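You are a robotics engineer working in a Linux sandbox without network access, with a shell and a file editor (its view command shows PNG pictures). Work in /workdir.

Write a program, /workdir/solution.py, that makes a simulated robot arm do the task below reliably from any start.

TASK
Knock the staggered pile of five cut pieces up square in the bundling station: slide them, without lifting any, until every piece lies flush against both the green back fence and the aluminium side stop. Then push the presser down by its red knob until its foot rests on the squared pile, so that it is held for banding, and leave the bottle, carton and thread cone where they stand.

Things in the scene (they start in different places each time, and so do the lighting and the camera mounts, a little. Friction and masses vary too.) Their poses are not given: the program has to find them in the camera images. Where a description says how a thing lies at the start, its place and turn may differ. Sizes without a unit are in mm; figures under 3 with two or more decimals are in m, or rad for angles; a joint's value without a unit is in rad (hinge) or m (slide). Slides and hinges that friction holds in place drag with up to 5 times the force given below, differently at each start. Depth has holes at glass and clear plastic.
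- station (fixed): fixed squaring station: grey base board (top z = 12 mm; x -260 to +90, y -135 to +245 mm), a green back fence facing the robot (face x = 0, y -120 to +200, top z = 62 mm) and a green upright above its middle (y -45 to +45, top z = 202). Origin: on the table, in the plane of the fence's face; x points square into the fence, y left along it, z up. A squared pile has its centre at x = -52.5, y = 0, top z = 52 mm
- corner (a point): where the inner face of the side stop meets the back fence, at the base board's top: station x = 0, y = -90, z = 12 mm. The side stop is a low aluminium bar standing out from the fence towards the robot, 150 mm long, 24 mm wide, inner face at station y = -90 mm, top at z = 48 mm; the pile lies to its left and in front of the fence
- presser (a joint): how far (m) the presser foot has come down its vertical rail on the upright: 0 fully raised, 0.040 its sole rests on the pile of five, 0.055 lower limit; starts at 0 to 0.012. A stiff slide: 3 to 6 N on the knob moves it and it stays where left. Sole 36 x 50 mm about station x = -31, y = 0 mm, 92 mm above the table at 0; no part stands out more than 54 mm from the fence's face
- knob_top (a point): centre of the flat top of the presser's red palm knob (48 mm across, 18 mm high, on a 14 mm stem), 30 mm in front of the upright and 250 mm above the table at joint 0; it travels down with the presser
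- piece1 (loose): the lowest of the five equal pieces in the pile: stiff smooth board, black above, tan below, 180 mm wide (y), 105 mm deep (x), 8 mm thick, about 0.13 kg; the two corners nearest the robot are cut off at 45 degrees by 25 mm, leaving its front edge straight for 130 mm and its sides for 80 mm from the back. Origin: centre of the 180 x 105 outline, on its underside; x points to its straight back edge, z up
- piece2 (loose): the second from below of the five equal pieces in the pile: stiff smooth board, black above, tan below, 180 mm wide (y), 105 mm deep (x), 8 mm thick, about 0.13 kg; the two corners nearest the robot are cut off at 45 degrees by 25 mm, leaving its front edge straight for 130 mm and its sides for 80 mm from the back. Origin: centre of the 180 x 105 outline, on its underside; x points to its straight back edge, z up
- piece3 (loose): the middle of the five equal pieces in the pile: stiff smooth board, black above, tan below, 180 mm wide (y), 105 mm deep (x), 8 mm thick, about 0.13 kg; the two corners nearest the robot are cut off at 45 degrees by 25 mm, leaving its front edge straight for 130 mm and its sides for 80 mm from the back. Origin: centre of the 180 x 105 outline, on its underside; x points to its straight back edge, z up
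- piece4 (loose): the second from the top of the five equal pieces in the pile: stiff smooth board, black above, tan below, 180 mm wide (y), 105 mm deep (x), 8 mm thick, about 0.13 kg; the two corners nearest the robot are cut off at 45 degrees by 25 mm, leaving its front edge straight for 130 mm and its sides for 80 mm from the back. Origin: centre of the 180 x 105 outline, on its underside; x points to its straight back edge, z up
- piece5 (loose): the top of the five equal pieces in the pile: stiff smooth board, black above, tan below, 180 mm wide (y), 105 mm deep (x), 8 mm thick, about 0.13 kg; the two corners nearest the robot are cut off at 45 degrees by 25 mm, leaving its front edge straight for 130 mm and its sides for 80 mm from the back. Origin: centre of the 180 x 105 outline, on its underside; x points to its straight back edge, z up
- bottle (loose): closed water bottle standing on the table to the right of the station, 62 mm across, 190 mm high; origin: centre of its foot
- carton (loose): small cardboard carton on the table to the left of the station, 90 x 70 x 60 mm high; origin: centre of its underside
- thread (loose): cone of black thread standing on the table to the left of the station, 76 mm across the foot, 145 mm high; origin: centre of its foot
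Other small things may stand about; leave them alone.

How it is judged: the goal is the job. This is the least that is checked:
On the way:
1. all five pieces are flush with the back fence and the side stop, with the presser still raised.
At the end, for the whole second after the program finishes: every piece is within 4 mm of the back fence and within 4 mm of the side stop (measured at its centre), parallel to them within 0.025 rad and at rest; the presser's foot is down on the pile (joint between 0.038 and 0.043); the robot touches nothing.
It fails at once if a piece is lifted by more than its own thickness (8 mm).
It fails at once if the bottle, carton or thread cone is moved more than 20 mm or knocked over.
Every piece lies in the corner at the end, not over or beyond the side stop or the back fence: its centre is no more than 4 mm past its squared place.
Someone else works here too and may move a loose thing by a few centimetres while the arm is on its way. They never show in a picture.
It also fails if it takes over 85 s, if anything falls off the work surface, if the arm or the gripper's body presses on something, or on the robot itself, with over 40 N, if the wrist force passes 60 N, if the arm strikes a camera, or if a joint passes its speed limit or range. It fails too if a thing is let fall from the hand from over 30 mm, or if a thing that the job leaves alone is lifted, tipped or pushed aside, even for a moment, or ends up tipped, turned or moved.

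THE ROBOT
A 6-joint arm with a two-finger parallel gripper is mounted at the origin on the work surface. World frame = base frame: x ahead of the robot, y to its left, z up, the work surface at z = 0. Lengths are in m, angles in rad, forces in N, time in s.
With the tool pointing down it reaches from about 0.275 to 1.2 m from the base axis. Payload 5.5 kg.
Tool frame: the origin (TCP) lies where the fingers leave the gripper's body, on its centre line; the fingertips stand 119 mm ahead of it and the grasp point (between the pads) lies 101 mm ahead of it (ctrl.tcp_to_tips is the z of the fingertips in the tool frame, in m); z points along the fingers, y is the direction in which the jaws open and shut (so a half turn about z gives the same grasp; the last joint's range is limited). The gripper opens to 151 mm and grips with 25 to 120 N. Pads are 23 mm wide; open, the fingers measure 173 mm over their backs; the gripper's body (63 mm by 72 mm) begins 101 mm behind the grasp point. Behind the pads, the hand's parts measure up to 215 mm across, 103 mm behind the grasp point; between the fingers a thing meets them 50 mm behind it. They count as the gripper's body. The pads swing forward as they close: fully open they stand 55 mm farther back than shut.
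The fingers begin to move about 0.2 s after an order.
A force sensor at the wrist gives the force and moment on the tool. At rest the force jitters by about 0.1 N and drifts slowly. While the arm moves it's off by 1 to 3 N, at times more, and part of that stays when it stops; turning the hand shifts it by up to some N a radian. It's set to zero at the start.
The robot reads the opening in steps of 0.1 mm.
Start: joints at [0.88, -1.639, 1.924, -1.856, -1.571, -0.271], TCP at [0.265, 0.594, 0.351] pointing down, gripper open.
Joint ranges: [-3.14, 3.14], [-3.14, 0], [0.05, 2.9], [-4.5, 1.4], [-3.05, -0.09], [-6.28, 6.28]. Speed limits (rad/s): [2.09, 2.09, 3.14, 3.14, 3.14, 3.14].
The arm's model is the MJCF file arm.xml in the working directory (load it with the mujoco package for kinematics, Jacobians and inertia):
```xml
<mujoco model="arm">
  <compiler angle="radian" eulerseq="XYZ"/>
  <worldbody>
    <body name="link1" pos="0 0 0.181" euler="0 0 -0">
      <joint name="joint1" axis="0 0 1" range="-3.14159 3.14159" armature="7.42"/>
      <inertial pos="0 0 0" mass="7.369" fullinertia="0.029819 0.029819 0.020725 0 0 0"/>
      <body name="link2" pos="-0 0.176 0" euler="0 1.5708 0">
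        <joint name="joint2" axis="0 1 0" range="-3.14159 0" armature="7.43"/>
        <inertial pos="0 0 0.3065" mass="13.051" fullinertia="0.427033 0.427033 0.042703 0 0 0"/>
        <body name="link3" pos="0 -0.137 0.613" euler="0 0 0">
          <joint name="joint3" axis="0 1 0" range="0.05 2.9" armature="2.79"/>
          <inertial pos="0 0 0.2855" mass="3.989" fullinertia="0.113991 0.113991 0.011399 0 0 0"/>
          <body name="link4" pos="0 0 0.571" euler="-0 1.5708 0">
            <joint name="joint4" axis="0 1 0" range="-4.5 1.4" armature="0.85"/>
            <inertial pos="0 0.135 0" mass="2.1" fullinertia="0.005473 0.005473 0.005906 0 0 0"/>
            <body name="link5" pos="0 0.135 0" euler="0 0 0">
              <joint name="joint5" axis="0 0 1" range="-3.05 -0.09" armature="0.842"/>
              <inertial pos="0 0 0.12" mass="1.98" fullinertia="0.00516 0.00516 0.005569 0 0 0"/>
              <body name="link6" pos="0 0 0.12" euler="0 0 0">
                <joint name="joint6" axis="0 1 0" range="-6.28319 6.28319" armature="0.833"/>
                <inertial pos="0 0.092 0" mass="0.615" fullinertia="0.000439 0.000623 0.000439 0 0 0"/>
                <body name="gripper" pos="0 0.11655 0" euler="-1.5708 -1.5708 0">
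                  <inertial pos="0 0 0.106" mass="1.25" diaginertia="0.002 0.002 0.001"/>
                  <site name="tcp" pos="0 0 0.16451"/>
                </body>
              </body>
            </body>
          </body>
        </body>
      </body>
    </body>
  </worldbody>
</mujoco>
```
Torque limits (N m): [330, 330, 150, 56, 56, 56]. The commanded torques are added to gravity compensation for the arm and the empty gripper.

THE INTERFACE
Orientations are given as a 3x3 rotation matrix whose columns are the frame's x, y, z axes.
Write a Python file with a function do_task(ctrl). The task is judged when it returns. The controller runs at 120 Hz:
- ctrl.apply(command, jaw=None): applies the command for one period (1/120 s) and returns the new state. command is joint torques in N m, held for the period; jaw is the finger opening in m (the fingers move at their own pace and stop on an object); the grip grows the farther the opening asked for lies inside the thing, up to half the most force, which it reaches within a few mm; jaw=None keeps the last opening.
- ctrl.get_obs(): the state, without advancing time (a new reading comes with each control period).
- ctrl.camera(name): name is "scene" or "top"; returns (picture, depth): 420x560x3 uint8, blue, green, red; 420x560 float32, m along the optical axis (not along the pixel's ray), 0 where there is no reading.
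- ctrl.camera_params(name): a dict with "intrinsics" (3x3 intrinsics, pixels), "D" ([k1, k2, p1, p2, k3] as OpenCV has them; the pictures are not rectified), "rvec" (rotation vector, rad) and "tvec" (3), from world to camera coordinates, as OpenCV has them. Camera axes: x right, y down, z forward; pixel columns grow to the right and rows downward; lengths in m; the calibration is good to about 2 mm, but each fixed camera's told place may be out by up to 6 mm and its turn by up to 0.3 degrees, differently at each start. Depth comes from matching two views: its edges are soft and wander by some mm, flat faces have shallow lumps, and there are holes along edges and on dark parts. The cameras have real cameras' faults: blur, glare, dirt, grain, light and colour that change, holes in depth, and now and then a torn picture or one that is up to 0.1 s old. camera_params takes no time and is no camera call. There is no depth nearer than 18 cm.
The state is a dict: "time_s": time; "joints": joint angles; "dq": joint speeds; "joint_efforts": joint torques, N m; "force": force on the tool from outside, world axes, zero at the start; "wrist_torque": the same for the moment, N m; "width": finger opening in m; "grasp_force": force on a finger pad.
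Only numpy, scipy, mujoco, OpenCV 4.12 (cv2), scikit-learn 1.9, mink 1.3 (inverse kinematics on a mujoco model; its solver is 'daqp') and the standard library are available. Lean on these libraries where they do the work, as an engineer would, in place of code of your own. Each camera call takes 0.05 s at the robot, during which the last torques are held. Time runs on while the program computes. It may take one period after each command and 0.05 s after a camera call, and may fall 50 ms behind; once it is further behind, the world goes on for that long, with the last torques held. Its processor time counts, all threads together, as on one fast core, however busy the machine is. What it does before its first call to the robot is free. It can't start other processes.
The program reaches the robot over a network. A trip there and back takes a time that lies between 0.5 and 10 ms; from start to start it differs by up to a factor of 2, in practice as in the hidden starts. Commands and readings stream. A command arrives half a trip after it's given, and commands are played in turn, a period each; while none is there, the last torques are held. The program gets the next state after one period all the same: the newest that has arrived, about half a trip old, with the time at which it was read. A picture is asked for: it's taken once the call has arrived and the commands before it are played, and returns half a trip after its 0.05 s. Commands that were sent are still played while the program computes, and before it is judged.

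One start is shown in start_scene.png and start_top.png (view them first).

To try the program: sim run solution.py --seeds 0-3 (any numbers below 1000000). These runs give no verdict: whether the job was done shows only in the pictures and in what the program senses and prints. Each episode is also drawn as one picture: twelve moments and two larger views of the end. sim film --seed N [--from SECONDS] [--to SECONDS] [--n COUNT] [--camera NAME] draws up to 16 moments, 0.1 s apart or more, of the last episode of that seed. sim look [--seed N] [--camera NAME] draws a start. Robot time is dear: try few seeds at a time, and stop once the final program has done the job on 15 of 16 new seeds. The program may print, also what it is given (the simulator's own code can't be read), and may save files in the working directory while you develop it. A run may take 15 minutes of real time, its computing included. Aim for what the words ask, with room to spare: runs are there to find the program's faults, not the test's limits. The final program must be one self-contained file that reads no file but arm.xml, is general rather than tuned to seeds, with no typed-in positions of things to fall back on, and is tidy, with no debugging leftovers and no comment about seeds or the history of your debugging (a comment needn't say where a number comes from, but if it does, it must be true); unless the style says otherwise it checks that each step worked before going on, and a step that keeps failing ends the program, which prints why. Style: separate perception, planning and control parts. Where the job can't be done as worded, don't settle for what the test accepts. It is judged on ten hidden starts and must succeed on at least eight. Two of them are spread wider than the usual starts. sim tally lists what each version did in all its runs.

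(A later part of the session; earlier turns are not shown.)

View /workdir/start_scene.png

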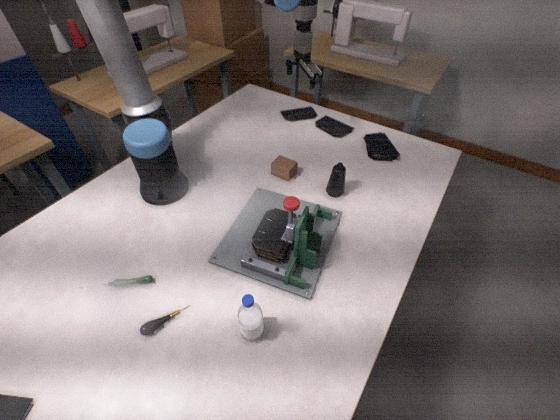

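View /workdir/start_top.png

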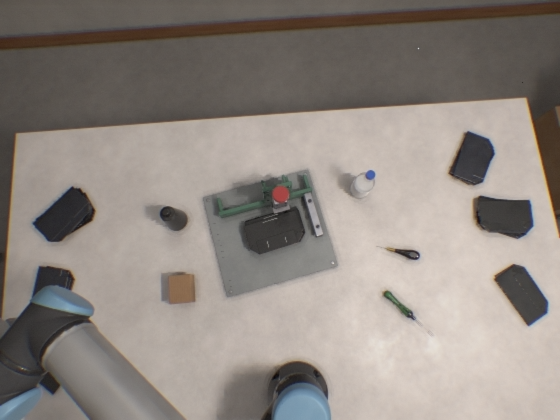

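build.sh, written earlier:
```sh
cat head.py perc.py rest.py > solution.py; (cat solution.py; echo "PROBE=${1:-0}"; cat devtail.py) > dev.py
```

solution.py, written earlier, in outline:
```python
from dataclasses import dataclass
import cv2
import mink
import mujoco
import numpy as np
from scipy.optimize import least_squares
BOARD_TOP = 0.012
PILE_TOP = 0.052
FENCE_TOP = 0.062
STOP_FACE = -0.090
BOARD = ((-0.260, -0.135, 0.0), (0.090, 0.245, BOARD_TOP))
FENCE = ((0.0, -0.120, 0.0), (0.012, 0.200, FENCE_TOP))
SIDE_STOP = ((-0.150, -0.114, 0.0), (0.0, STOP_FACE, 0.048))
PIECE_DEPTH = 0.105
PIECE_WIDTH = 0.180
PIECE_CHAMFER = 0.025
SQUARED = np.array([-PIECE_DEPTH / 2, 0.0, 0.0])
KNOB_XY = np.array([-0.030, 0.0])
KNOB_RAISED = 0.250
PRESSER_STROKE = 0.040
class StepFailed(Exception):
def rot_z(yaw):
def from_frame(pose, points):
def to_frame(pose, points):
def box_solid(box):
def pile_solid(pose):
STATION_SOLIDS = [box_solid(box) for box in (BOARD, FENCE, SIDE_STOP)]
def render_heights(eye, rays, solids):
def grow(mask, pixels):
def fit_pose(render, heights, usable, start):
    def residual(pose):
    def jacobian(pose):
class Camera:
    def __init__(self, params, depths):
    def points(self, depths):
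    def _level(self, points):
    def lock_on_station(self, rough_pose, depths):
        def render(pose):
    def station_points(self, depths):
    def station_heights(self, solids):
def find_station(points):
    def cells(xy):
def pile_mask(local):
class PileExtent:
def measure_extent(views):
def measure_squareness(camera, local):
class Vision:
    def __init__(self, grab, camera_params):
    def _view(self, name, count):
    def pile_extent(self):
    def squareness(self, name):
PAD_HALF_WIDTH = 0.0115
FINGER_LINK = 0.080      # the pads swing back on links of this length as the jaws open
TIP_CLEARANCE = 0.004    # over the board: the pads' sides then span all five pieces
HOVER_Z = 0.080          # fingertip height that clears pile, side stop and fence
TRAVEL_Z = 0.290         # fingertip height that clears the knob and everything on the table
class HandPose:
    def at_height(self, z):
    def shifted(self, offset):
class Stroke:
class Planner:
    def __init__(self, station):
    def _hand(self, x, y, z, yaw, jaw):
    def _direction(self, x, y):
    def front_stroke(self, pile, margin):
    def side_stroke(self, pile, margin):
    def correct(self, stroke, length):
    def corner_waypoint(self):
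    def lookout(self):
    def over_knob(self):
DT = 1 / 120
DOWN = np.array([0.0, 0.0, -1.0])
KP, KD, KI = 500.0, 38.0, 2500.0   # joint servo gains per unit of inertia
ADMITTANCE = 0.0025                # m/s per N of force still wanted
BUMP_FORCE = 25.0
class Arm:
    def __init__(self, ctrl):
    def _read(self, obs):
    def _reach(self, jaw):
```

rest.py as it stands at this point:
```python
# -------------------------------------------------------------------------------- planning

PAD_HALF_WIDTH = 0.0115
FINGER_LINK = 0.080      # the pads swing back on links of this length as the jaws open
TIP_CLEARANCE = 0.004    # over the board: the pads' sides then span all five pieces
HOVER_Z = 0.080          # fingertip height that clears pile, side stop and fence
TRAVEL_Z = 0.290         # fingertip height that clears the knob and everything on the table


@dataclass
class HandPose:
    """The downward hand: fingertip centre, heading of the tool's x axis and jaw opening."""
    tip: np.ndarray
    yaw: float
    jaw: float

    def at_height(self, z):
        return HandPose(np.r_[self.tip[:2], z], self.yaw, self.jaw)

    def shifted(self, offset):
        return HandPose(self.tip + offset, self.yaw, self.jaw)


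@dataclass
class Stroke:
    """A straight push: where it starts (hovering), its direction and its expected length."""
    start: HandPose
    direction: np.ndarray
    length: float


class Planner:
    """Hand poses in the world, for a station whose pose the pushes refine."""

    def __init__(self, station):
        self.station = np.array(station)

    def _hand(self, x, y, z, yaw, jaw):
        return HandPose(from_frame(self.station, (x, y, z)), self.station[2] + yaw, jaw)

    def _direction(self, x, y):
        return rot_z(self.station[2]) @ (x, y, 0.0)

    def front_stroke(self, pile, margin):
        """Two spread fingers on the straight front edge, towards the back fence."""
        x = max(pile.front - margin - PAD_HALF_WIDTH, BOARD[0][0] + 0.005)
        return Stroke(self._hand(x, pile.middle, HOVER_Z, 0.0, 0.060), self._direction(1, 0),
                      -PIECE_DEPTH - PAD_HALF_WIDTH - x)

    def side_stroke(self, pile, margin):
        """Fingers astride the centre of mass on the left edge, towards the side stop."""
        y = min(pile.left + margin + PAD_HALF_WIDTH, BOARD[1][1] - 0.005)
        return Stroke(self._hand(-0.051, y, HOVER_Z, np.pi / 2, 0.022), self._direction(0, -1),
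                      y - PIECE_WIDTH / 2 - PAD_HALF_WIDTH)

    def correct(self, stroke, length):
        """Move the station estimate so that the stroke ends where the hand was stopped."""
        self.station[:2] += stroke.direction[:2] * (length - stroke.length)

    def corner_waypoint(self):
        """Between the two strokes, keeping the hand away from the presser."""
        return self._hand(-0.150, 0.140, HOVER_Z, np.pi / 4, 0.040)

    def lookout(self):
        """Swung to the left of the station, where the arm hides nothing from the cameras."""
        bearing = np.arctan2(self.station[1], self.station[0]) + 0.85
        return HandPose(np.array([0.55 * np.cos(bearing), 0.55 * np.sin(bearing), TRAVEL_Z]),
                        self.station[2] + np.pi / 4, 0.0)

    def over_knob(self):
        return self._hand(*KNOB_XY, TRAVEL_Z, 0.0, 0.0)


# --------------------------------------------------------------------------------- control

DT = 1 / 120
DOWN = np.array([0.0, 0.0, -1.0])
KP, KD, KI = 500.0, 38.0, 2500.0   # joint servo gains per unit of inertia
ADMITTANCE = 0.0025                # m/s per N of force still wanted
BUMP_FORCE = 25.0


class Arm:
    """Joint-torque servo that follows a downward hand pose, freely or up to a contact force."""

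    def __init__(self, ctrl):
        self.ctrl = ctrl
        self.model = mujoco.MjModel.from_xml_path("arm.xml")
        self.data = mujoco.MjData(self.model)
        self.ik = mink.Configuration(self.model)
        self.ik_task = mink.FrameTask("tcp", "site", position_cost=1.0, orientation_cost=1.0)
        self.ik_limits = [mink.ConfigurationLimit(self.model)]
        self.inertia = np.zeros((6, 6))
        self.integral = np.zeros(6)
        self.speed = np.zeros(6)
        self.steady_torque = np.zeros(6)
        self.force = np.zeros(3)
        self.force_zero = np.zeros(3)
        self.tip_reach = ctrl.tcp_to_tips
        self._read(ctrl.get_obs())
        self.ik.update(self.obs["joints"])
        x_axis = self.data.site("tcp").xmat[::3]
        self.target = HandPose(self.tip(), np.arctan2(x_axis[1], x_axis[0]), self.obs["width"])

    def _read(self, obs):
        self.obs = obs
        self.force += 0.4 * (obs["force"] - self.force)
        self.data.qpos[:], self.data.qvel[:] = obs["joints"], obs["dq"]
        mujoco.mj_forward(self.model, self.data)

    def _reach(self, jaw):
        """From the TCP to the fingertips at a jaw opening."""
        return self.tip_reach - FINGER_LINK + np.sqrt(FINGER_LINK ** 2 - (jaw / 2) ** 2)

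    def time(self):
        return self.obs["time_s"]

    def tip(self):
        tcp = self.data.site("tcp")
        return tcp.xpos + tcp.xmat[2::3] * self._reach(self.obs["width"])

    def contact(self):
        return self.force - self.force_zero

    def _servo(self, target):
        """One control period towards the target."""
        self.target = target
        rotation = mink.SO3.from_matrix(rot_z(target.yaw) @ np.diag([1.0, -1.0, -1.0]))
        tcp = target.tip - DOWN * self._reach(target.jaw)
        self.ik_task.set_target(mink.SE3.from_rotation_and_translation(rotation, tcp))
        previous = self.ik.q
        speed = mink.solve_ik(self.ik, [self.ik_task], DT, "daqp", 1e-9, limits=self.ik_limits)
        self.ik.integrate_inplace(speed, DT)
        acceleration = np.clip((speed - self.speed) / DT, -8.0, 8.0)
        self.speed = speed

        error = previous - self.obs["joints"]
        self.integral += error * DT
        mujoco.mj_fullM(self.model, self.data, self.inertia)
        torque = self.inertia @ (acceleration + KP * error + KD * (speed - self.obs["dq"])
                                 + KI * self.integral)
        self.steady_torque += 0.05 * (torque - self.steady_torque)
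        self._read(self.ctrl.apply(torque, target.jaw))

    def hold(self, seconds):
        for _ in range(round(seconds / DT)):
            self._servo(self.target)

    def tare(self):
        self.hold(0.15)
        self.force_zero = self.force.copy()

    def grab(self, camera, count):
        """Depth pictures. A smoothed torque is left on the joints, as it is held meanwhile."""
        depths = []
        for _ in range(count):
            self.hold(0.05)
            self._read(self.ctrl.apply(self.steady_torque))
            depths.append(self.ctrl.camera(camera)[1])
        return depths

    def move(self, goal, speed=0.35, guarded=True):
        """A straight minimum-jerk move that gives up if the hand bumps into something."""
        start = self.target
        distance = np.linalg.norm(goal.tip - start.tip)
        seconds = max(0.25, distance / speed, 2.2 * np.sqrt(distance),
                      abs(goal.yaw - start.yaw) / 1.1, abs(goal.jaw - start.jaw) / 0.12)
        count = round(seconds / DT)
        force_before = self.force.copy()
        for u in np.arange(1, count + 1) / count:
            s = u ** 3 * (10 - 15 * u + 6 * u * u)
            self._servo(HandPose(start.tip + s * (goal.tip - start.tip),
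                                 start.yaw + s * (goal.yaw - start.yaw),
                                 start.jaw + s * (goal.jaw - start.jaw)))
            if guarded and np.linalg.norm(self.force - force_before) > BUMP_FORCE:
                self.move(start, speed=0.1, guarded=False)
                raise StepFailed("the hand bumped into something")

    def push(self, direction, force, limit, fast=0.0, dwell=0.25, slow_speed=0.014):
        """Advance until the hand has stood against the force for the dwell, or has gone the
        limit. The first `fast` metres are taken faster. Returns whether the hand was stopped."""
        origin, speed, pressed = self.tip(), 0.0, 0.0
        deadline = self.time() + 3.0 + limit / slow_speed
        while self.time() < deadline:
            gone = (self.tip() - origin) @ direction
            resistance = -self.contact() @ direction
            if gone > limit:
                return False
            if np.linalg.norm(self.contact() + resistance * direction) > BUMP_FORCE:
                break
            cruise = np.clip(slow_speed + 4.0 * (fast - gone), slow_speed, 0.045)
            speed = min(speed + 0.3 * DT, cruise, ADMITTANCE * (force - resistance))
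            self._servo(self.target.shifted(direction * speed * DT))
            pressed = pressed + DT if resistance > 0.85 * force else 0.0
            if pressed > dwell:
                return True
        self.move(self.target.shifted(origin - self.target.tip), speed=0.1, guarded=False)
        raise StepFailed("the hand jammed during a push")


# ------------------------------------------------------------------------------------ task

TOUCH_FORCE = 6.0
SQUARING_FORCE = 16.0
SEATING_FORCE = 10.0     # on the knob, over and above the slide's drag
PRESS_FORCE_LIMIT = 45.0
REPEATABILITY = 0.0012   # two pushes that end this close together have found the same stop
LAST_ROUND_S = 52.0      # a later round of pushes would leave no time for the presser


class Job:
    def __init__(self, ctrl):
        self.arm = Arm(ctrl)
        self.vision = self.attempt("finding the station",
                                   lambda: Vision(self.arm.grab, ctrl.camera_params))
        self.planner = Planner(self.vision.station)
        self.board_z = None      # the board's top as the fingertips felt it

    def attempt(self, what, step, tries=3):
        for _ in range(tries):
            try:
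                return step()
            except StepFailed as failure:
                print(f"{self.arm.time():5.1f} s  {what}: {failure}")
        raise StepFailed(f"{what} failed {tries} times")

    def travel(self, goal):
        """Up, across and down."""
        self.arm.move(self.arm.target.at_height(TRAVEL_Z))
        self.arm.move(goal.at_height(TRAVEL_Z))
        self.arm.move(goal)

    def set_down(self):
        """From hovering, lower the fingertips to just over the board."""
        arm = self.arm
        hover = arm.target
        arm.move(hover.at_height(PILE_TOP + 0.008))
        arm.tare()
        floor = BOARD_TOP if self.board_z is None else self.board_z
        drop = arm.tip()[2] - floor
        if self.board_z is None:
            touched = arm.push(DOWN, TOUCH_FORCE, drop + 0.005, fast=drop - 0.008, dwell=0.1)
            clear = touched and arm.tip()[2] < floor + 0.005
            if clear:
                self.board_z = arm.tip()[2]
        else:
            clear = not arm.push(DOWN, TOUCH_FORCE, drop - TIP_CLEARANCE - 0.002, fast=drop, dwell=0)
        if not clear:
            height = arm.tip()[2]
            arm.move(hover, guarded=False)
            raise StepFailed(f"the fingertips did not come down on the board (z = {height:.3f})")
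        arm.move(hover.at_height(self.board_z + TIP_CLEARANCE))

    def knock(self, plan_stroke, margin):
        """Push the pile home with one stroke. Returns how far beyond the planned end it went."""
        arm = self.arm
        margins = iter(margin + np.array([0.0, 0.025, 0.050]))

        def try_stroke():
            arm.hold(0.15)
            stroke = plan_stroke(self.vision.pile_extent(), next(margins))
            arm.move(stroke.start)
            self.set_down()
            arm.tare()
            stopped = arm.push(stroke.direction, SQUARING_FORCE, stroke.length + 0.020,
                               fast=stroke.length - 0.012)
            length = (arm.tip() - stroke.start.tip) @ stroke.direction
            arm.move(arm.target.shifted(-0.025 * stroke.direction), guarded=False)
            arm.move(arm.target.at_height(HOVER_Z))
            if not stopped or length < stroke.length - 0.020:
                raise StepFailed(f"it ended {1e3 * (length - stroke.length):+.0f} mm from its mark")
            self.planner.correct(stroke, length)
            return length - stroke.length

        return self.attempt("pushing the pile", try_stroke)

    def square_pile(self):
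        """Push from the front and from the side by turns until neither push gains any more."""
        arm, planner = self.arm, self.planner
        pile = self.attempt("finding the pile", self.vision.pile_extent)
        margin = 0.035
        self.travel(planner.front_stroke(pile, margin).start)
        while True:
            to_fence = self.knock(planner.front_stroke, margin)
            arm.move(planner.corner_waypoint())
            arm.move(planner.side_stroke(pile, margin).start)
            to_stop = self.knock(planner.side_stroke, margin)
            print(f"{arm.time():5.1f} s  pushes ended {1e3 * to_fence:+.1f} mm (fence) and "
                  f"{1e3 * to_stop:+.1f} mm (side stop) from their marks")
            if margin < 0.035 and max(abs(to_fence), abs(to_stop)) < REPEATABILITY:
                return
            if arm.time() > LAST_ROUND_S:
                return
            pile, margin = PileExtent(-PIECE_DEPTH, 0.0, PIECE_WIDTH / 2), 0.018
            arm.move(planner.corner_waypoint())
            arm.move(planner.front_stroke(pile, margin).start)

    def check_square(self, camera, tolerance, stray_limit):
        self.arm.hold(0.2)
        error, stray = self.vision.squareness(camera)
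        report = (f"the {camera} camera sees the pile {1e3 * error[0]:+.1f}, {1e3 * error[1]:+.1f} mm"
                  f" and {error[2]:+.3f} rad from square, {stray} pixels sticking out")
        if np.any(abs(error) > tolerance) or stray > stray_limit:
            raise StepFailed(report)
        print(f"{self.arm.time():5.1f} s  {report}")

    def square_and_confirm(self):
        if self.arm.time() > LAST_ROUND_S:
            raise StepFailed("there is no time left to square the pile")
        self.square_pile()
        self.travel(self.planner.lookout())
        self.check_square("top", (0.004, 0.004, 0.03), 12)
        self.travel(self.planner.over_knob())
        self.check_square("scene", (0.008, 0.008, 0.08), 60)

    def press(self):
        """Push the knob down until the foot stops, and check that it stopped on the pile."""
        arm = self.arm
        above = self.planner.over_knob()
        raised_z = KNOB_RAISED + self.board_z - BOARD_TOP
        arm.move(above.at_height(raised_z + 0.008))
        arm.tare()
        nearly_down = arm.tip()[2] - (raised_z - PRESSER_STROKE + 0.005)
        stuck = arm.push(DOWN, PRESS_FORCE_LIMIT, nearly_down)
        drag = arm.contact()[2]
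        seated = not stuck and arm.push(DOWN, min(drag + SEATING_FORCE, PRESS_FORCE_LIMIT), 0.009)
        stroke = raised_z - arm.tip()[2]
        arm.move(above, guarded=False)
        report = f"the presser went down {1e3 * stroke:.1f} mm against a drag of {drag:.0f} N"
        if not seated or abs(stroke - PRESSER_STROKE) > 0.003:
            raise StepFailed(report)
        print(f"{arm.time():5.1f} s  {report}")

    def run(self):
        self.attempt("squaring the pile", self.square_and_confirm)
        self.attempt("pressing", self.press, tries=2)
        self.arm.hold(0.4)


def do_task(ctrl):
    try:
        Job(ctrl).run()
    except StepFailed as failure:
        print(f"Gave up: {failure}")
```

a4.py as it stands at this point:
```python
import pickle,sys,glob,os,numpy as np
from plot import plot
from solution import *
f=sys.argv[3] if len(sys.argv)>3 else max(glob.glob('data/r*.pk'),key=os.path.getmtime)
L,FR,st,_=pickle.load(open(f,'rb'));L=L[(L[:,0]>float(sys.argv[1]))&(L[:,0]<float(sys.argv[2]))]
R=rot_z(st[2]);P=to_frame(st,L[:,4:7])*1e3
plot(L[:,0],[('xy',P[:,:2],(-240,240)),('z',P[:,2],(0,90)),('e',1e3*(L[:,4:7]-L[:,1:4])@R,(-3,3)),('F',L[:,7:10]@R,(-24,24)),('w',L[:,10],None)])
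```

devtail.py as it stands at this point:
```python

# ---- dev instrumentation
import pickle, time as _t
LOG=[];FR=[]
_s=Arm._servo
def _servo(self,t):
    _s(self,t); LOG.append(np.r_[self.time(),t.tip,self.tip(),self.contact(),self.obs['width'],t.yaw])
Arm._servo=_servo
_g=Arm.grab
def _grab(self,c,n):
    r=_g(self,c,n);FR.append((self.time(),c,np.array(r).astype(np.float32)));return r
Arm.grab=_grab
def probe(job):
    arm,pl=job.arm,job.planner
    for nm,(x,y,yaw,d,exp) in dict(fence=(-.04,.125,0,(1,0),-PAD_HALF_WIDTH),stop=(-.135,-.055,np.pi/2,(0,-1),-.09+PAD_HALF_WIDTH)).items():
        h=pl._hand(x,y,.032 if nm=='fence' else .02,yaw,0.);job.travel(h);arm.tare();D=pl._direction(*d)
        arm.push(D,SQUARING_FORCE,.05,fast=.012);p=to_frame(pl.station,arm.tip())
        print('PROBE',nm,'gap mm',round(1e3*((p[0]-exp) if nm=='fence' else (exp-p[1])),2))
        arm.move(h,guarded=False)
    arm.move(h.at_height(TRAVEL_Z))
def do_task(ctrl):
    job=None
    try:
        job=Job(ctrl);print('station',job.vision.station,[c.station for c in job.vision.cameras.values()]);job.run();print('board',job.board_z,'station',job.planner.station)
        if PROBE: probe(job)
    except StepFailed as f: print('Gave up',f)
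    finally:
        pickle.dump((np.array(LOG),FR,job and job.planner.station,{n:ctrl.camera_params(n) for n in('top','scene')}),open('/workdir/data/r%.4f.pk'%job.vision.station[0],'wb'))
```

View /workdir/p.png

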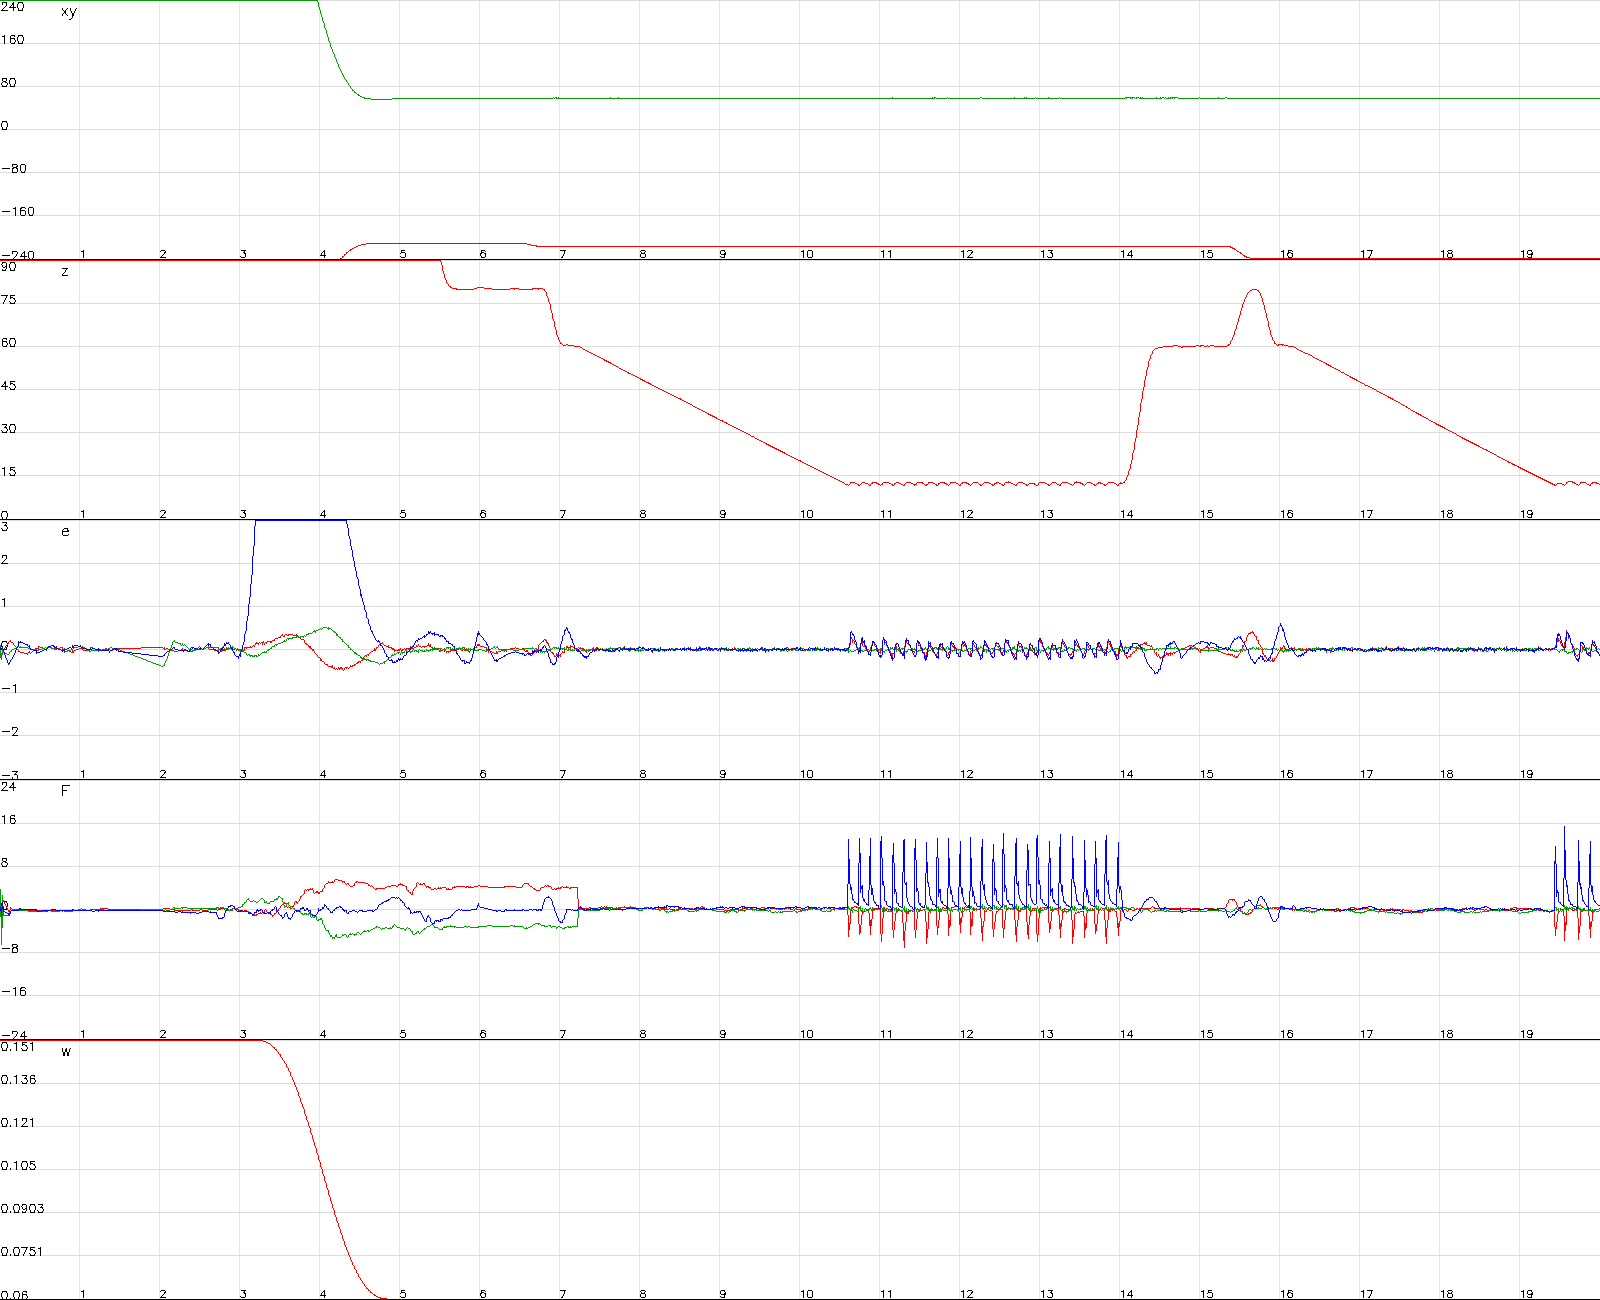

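```bash
cd /workdir; python3 - <<'E'
s=open('rest.py').read()
a=s.index("    def push(self"); b=s.index("# ------------------------------------------------------------------------------------ task")
s=s[:a]+'''    def push(self, direction, force, limit, fast=0.0, dwell=0.0):
        """Advance until the hand has met the force for the dwell (s), or has gone the limit.
        The first `fast` metres are taken faster. Returns whether the hand was stopped."""
        origin, speed, pressed = self.tip(), 0.0, 0.0
        deadline = self.time() + 3.0 + 3.0 * limit / CREEP_SPEED
        while self.time() < deadline:
            gone = (self.tip() - origin) @ direction
            resistance = -self.contact() @ direction
            if gone > limit:
                return False
            if np.linalg.norm(self.contact() + resistance * direction) > BUMP_FORCE:
                break
            pressed = pressed + DT if resistance > 0.85 * force else 0.0
            if pressed > dwell:
                return True
            if resistance > 0.7 * force:
                fast = min(fast, gone)
            wanted = CREEP_SPEED * (1 - resistance / force) + np.clip(2.5 * (fast - gone), 0, 0.03)
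            speed += (wanted - speed) * DT / 0.08
            self._servo(self.target.shifted(direction * speed * DT))
        self.relax()
        self.move(self.target.shifted(origin - self.target.tip), speed=0.1, guarded=False)
        raise StepFailed("the hand jammed during a push")

    def relax(self):
        """Stop pressing: stay where the hand actually is."""
        self.ik.update(self.obs["joints"])
        self.target = self.target.shifted(self.tip() - self.target.tip)
        self.integral[:] = 0.0
        self.speed = np.zeros(6)


'''+s[b:]
s=s.replace("ADMITTANCE = 0.0025                # m/s per N of force still wanted\n","CREEP_SPEED = 0.015\n")
s=s.replace("fast=drop - 0.008, dwell=0.1)","fast=drop - 0.003)").replace("fast=drop, dwell=0)","fast=drop)")
s=s.replace('''        if not clear:
            height''','''        arm.relax()
        if not clear:
            height''')
s=s.replace('''fast=stroke.length - 0.012)
            length = (arm.tip() - stroke.start.tip) @ stroke.direction
''','''fast=stroke.length - 0.008, dwell=0.3)
            length = (arm.tip() - stroke.start.tip) @ stroke.direction
            arm.relax()
''')
s=s.replace('''        seated = not stuck and arm.push(DOWN, min(drag + SEATING_FORCE, PRESS_FORCE_LIMIT), 0.009)
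        stroke = raised_z - arm.tip()[2]
''','''        seating = min(drag + SEATING_FORCE, PRESS_FORCE_LIMIT)
        seated = not stuck and arm.push(DOWN, seating, 0.009, dwell=0.15)
        stroke = raised_z - arm.tip()[2]
        arm.relax()
''').replace("SEATING_FORCE = 10.0 ","SEATING_FORCE = 14.0 ")
open('rest.py','w').write(s)
E
sh build.sh 1; sim run dev.py --seeds 0 --film; python3 a4.py 5 55
```

View /workdir/p.png

```text
seed 0: ran (60.69 s, 0.58 s of it while the program computed)
  peaks (forces smoothed over 0.04 s; joint_speed as a share of its limit): {'wrist_N': 33.54, 'joint_speed': 0.81}
  printed:
    station [ 0.64278398 -0.08513685 -0.19160671] [array([ 0.64474953, -0.08332299, -0.19090863]), array([ 0.64081842, -0.08695072, -0.19230479])]
     21.3 s  pushes ended -4.3 mm (fence) and -2.7 mm (side stop) from their marks
     35.6 s  pushes ended -0.1 mm (fence) and -0.0 mm (side stop) from their marks
     39.1 s  the top camera sees the pile -2.3, -0.2 mm and +0.006 rad from square, 0 pixels sticking out
     42.2 s  the scene camera sees the pile -2.6, +0.2 mm and -0.016 rad from square, 0 pixels sticking out
     47.9 s  the presser went down 39.8 mm against a drag of 10 N
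    board 0.01179085137220838 station [ 0.63900867 -0.08164551 -0.19160671]
    PROBE fence gap mm 0.25
    PROBE stop gap mm -0.23
seed 0 drawn, picture: /workdir/pics/film_7_0.png
1 run
```

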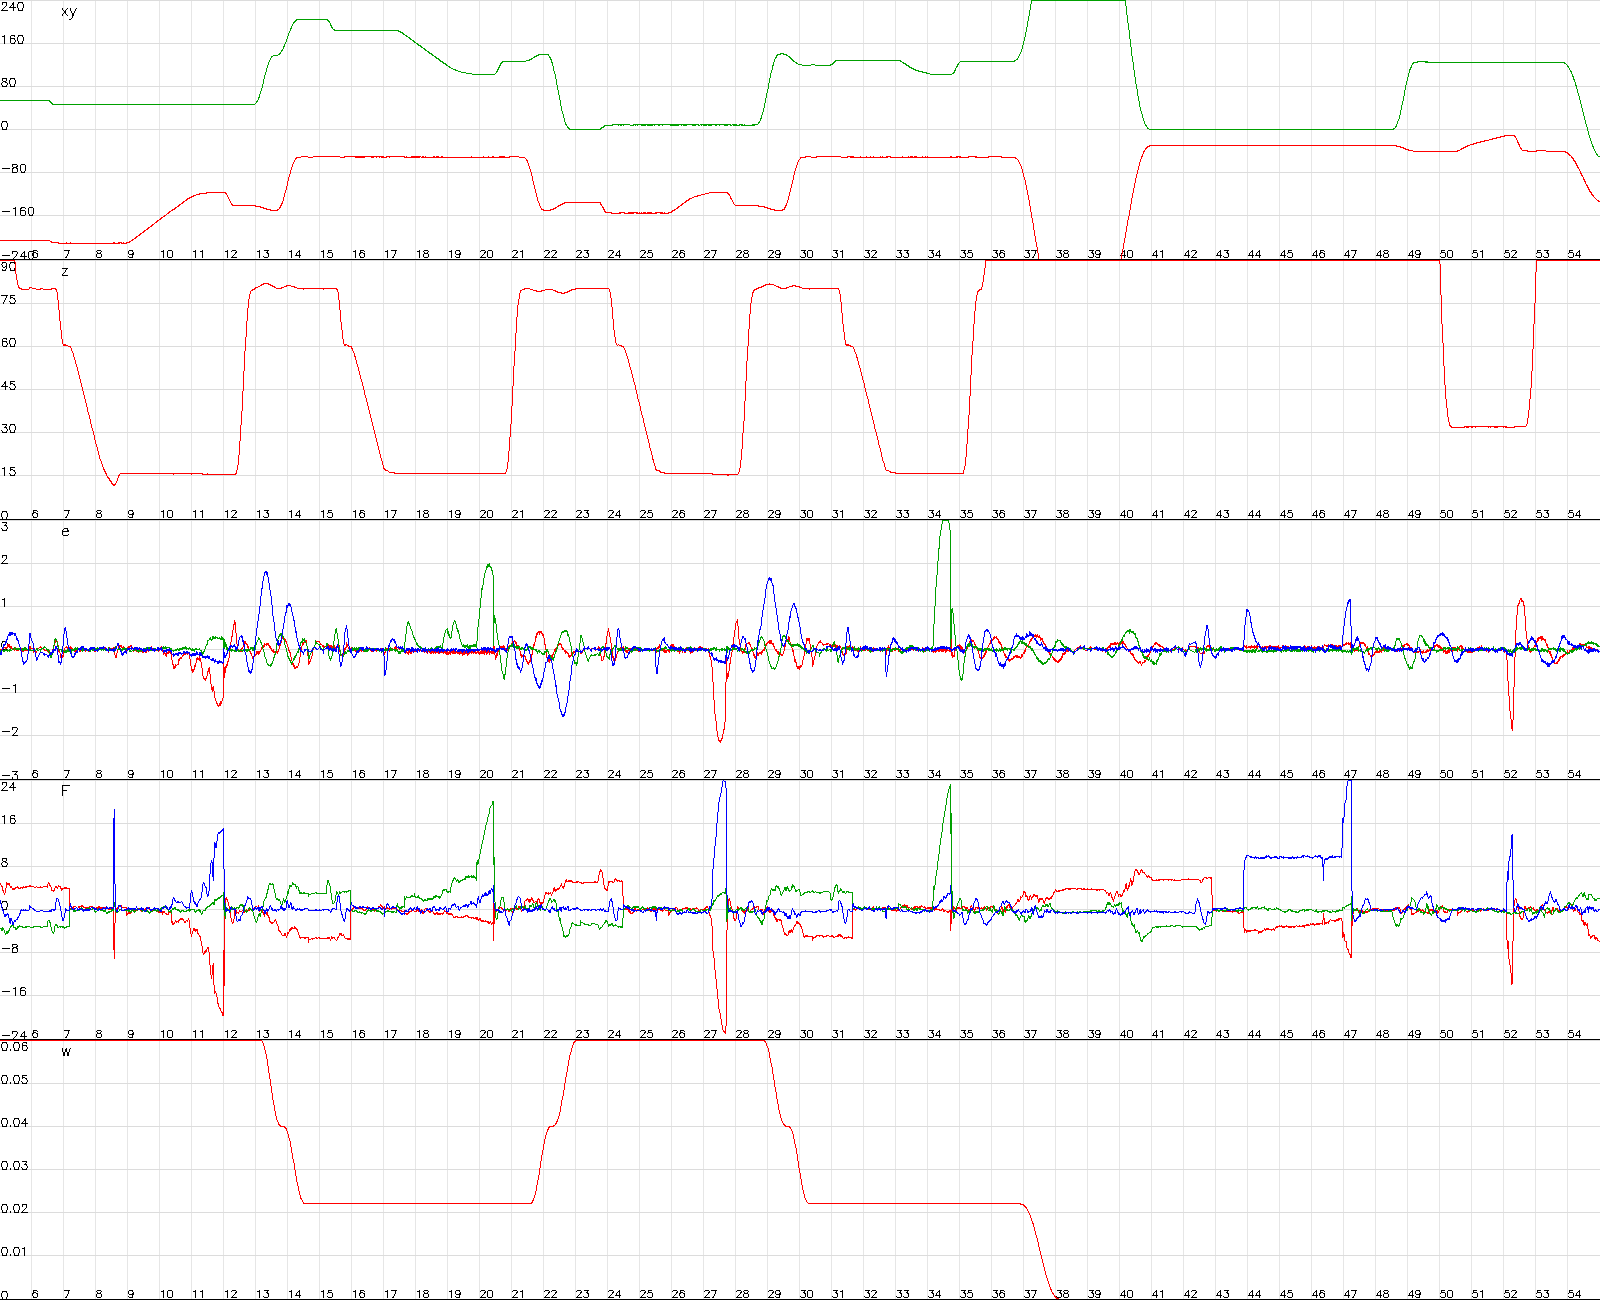

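```bash
cd /workdir; python3 - <<'E'
s=open('rest.py').read()
s=s.replace('''    def _servo(self, target):
        """One control period towards the target."""''','''    def _servo(self, target, push_axis=None, force_cap=0.0):
        """One control period towards the target. Along a push axis the servo acts as a pure,
        capped force at the fingertips, so that a blocked hand does not also shove sideways."""''')
s=s.replace('''        torque = self.inertia @ (acceleration + KP * error + KD * (speed - self.obs["dq"])
                                 + KI * self.integral)
''','''        acceleration += KP * error + KD * (speed - self.obs["dq"]) + KI * self.integral
        torque = self.inertia @ acceleration
        if push_axis is not None:
            jacobian = np.zeros((6, 6))
            mujoco.mj_jac(self.model, self.data, jacobian[:3], jacobian[3:], self.tip(),
                          self.model.body("gripper").id)
            row = push_axis @ jacobian[:3]
            slide = np.linalg.solve(jacobian, np.r_[push_axis, 0.0, 0.0, 0.0])
            along = row @ acceleration
            mass = 1 / (row @ np.linalg.solve(self.inertia, row))
            torque += row * min(mass * along, force_cap) - self.inertia @ slide * along
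''')
s=s.replace("self._servo(self.target.shifted(direction * speed * DT))","self._servo(self.target.shifted(direction * speed * DT), direction, force + 3.0)")
open('rest.py','w').write(s)
E
sed -i 's/def _servo(self,t):/def _servo(self,t,*a):/; s/_s(self,t);/_s(self,t,*a);/' devtail.py; sh build.sh 1
cat > a5.py <<'E'
import pickle,sys,glob,os,numpy as np
import solution as S
from solution import *
np.set_printoptions(precision=4,suppress=True)
rows=[]
for f in sorted(glob.glob('data/r*.pk'),key=os.path.getmtime)[-int(sys.argv[1]):]:
    L,FR,st,P=pickle.load(open(f,'rb'));it=iter(FR)
    V=Vision(lambda n,c:next(it)[2],P.get);row=[]
    for t,n,D in [x for x in FR[2:] if len(x[2])==7][-2:]:
        c=V.cameras[n];v=c.station_points(D);print(f,n,measure_squareness(c,v),to_frame(st,np.r_[c.station[:2],0]))
        e=np.nan_to_num(v[...,2]-cv2.GaussianBlur(c.station_heights([pile_solid(SQUARED)]),(0,0),.9))
        row.append(cv2.resize(cv2.applyColorMap(np.clip(128+e*128/.02,0,255).astype(np.uint8),cv2.COLORMAP_TURBO),(480,480),interpolation=0))
    rows.append(np.vstack(row))
cv2.imwrite('v.png',np.hstack(rows[-4:]))
E
sim run dev.py --seeds 1-3 --film; python3 a4.py 5 55; python3 a5.py 4
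```

View /workdir/p.png

View /workdir/v.png

```text
seed 1: ran (60.55 s, 0.41 s of it while the program computed)
  peaks (forces smoothed over 0.04 s; joint_speed as a share of its limit): {'wrist_N': 24.92, 'joint_speed': 0.81}
  printed:
    station [0.61429685 0.13177072 0.17956587] [array([0.6108581 , 0.13654142, 0.18070987]), array([0.61773559, 0.12700002, 0.17842187])]
     21.1 s  pushes ended +0.6 mm (fence) and -2.5 mm (side stop) from their marks
     35.4 s  pushes ended +0.0 mm (fence) and -0.0 mm (side stop) from their marks
     38.9 s  the top camera sees the pile -3.9, -0.5 mm and +0.000 rad from square, 0 pixels sticking out
     41.9 s  the scene camera sees the pile -2.9, -1.0 mm and +0.013 rad from square, 0 pixels sticking out
     47.6 s  the presser went down 39.8 mm against a drag of 10 N
    board 0.011749161141987749 station [0.61447284 0.13430263 0.17956587]
    PROBE fence gap mm -0.06
    PROBE stop gap mm -0.12
seed 2: ran (61.46 s, 0.52 s of it while the program computed)
  peaks (forces smoothed over 0.04 s; joint_speed as a share of its limit): {'wrist_N': 25.35, 'joint_speed': 0.79}
  printed:
    station [ 0.66063078 -0.00550579 -0.16619855] [array([ 0.66173285, -0.00633877, -0.16669273]), array([ 0.65952872, -0.00467281, -0.16570437])]
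     21.8 s  pushes ended -0.3 mm (fence) and -0.4 mm (side stop) from their marks
     36.2 s  pushes ended +0.2 mm (fence) and +0.1 mm (side stop) from their marks
     39.8 s  the top camera sees the pile +0.2, -0.7 mm and -0.015 rad from square, 0 pixels sticking out
     42.8 s  the scene camera sees the pile -1.3, -0.8 mm and +0.026 rad from square, 0 pixels sticking out
     48.5 s  the presser went down 39.8 mm against a drag of 9 N
    board 0.011722509574822335 station [ 0.66053237 -0.00518816 -0.16619855]
    PROBE fence gap mm -0.37
    PROBE stop gap mm 0.21
seed 3: stopped at 61.09 s: the program stopped with an error, or used up its computing time (61.09 s, 0.49 s of it while the program computed)
  peaks (forces smoothed over 0.04 s; joint_speed as a share of its limit): {'wrist_N': 20.32, 'joint_speed': 0.83}
  printed:
    Traceback (most recent call last):
      File "/workdir/dev.py", line 681, in do_task
        pickle.dump((np.array(LOG),FR,job and job.planner.station,{n:ctrl.camera_params(n) for n in('top','scene')}),open('/workdir/data/r%.4f.pk'%job.vision.station[0],'wb'))
        ~~~~~~~~~~~^^^^^^^^^^^^^^^^^^^^^^^^^^^^^^^^^^^^^^^^^^^^^^^^^^^^^^^^^^^^^^^^^^^^^^^^^^^^^^^^^^^^^^^^^^^^^^^^^^^^^^^^^^^^^^^^^^^^^^^^^^^^^^^^^^^^^^^^^^^^^^^^^^^^^^^^^^^^
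    OSError: [Errno 27] File too large
    station [ 0.62837193 -0.06621034  0.03127563] [array([ 0.62952108, -0.06697669,  0.02832966]), array([ 0.62722277, -0.06544399,  0.03422161])]
     22.6 s  pushes ended -0.9 mm (fence) and -0.0 mm (side stop) from their marks
     37.0 s  pushes ended +0.1 mm (fence) and +0.1 mm (side stop) from their marks
     40.5 s  squaring the pile: the top camera sees the pile +0.0, +3.5 mm and -0.055 rad from square, 0 pixels sticking out
     57.5 s  pushes ended -0.0 mm (fence) and -0.0 mm (side stop) from their marks
     61.0 s  squaring the pile: the top camera sees the pile -0.4, +3.2 mm and -0.063 rad from square, 0 pixels sticking out
     61.0 s  squaring the pile: there is no time left to square the pile
    Gave up squaring the pile failed 3 times
seed 1 drawn, picture: /workdir/pics/film_10_1.png
seed 2 drawn, picture: /workdir/pics/film_10_2.png
seed 3 drawn, picture: /workdir/pics/film_10_3.png
3 run
data/r0.6428.pk top (array([-0.0023, -0.0002,  0.0055]), np.int64(0)) [ 0.006  -0.0006  0.    ]
data/r0.6428.pk scene (array([-0.0026,  0.0002, -0.0161]), np.int64(0)) [ 0.0028 -0.0049  0.    ]
data/r0.6143.pk top (array([-0.0039, -0.0005,  0.0003]), np.int64(0)) [-0.0032  0.0028  0.    ]
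data/r0.6143.pk scene (array([-0.0029, -0.001 ,  0.0126]), np.int64(0)) [ 0.0019 -0.0078  0.    ]
data/r0.6606.pk top (array([ 0.0002, -0.0007, -0.0148]), np.int64(0)) [ 0.0014 -0.0009  0.    ]
data/r0.6606.pk scene (array([-0.0013, -0.0008,  0.0261]), np.int64(0)) [-0.0011  0.0003  0.    ]
Traceback (most recent call last):
  File "/workdir/a4.py", line 5, in <module>
    L,FR,st,_=pickle.load(open(f,'rb'));L=L[(L[:,0]>float(sys.argv[1]))&(L[:,0]<float(sys.argv[2]))]
              ~~~~~~~~~~~^^^^^^^^^^^^^^
_pickle.UnpicklingError: pickle data was truncated
Traceback (most recent call last):
  File "/workdir/a5.py", line 7, in <module>
    L,FR,st,P=pickle.load(open(f,'rb'));it=iter(FR)
              ~~~~~~~~~~~^^^^^^^^^^^^^^
_pickle.UnpicklingError: pickle data was truncated
```

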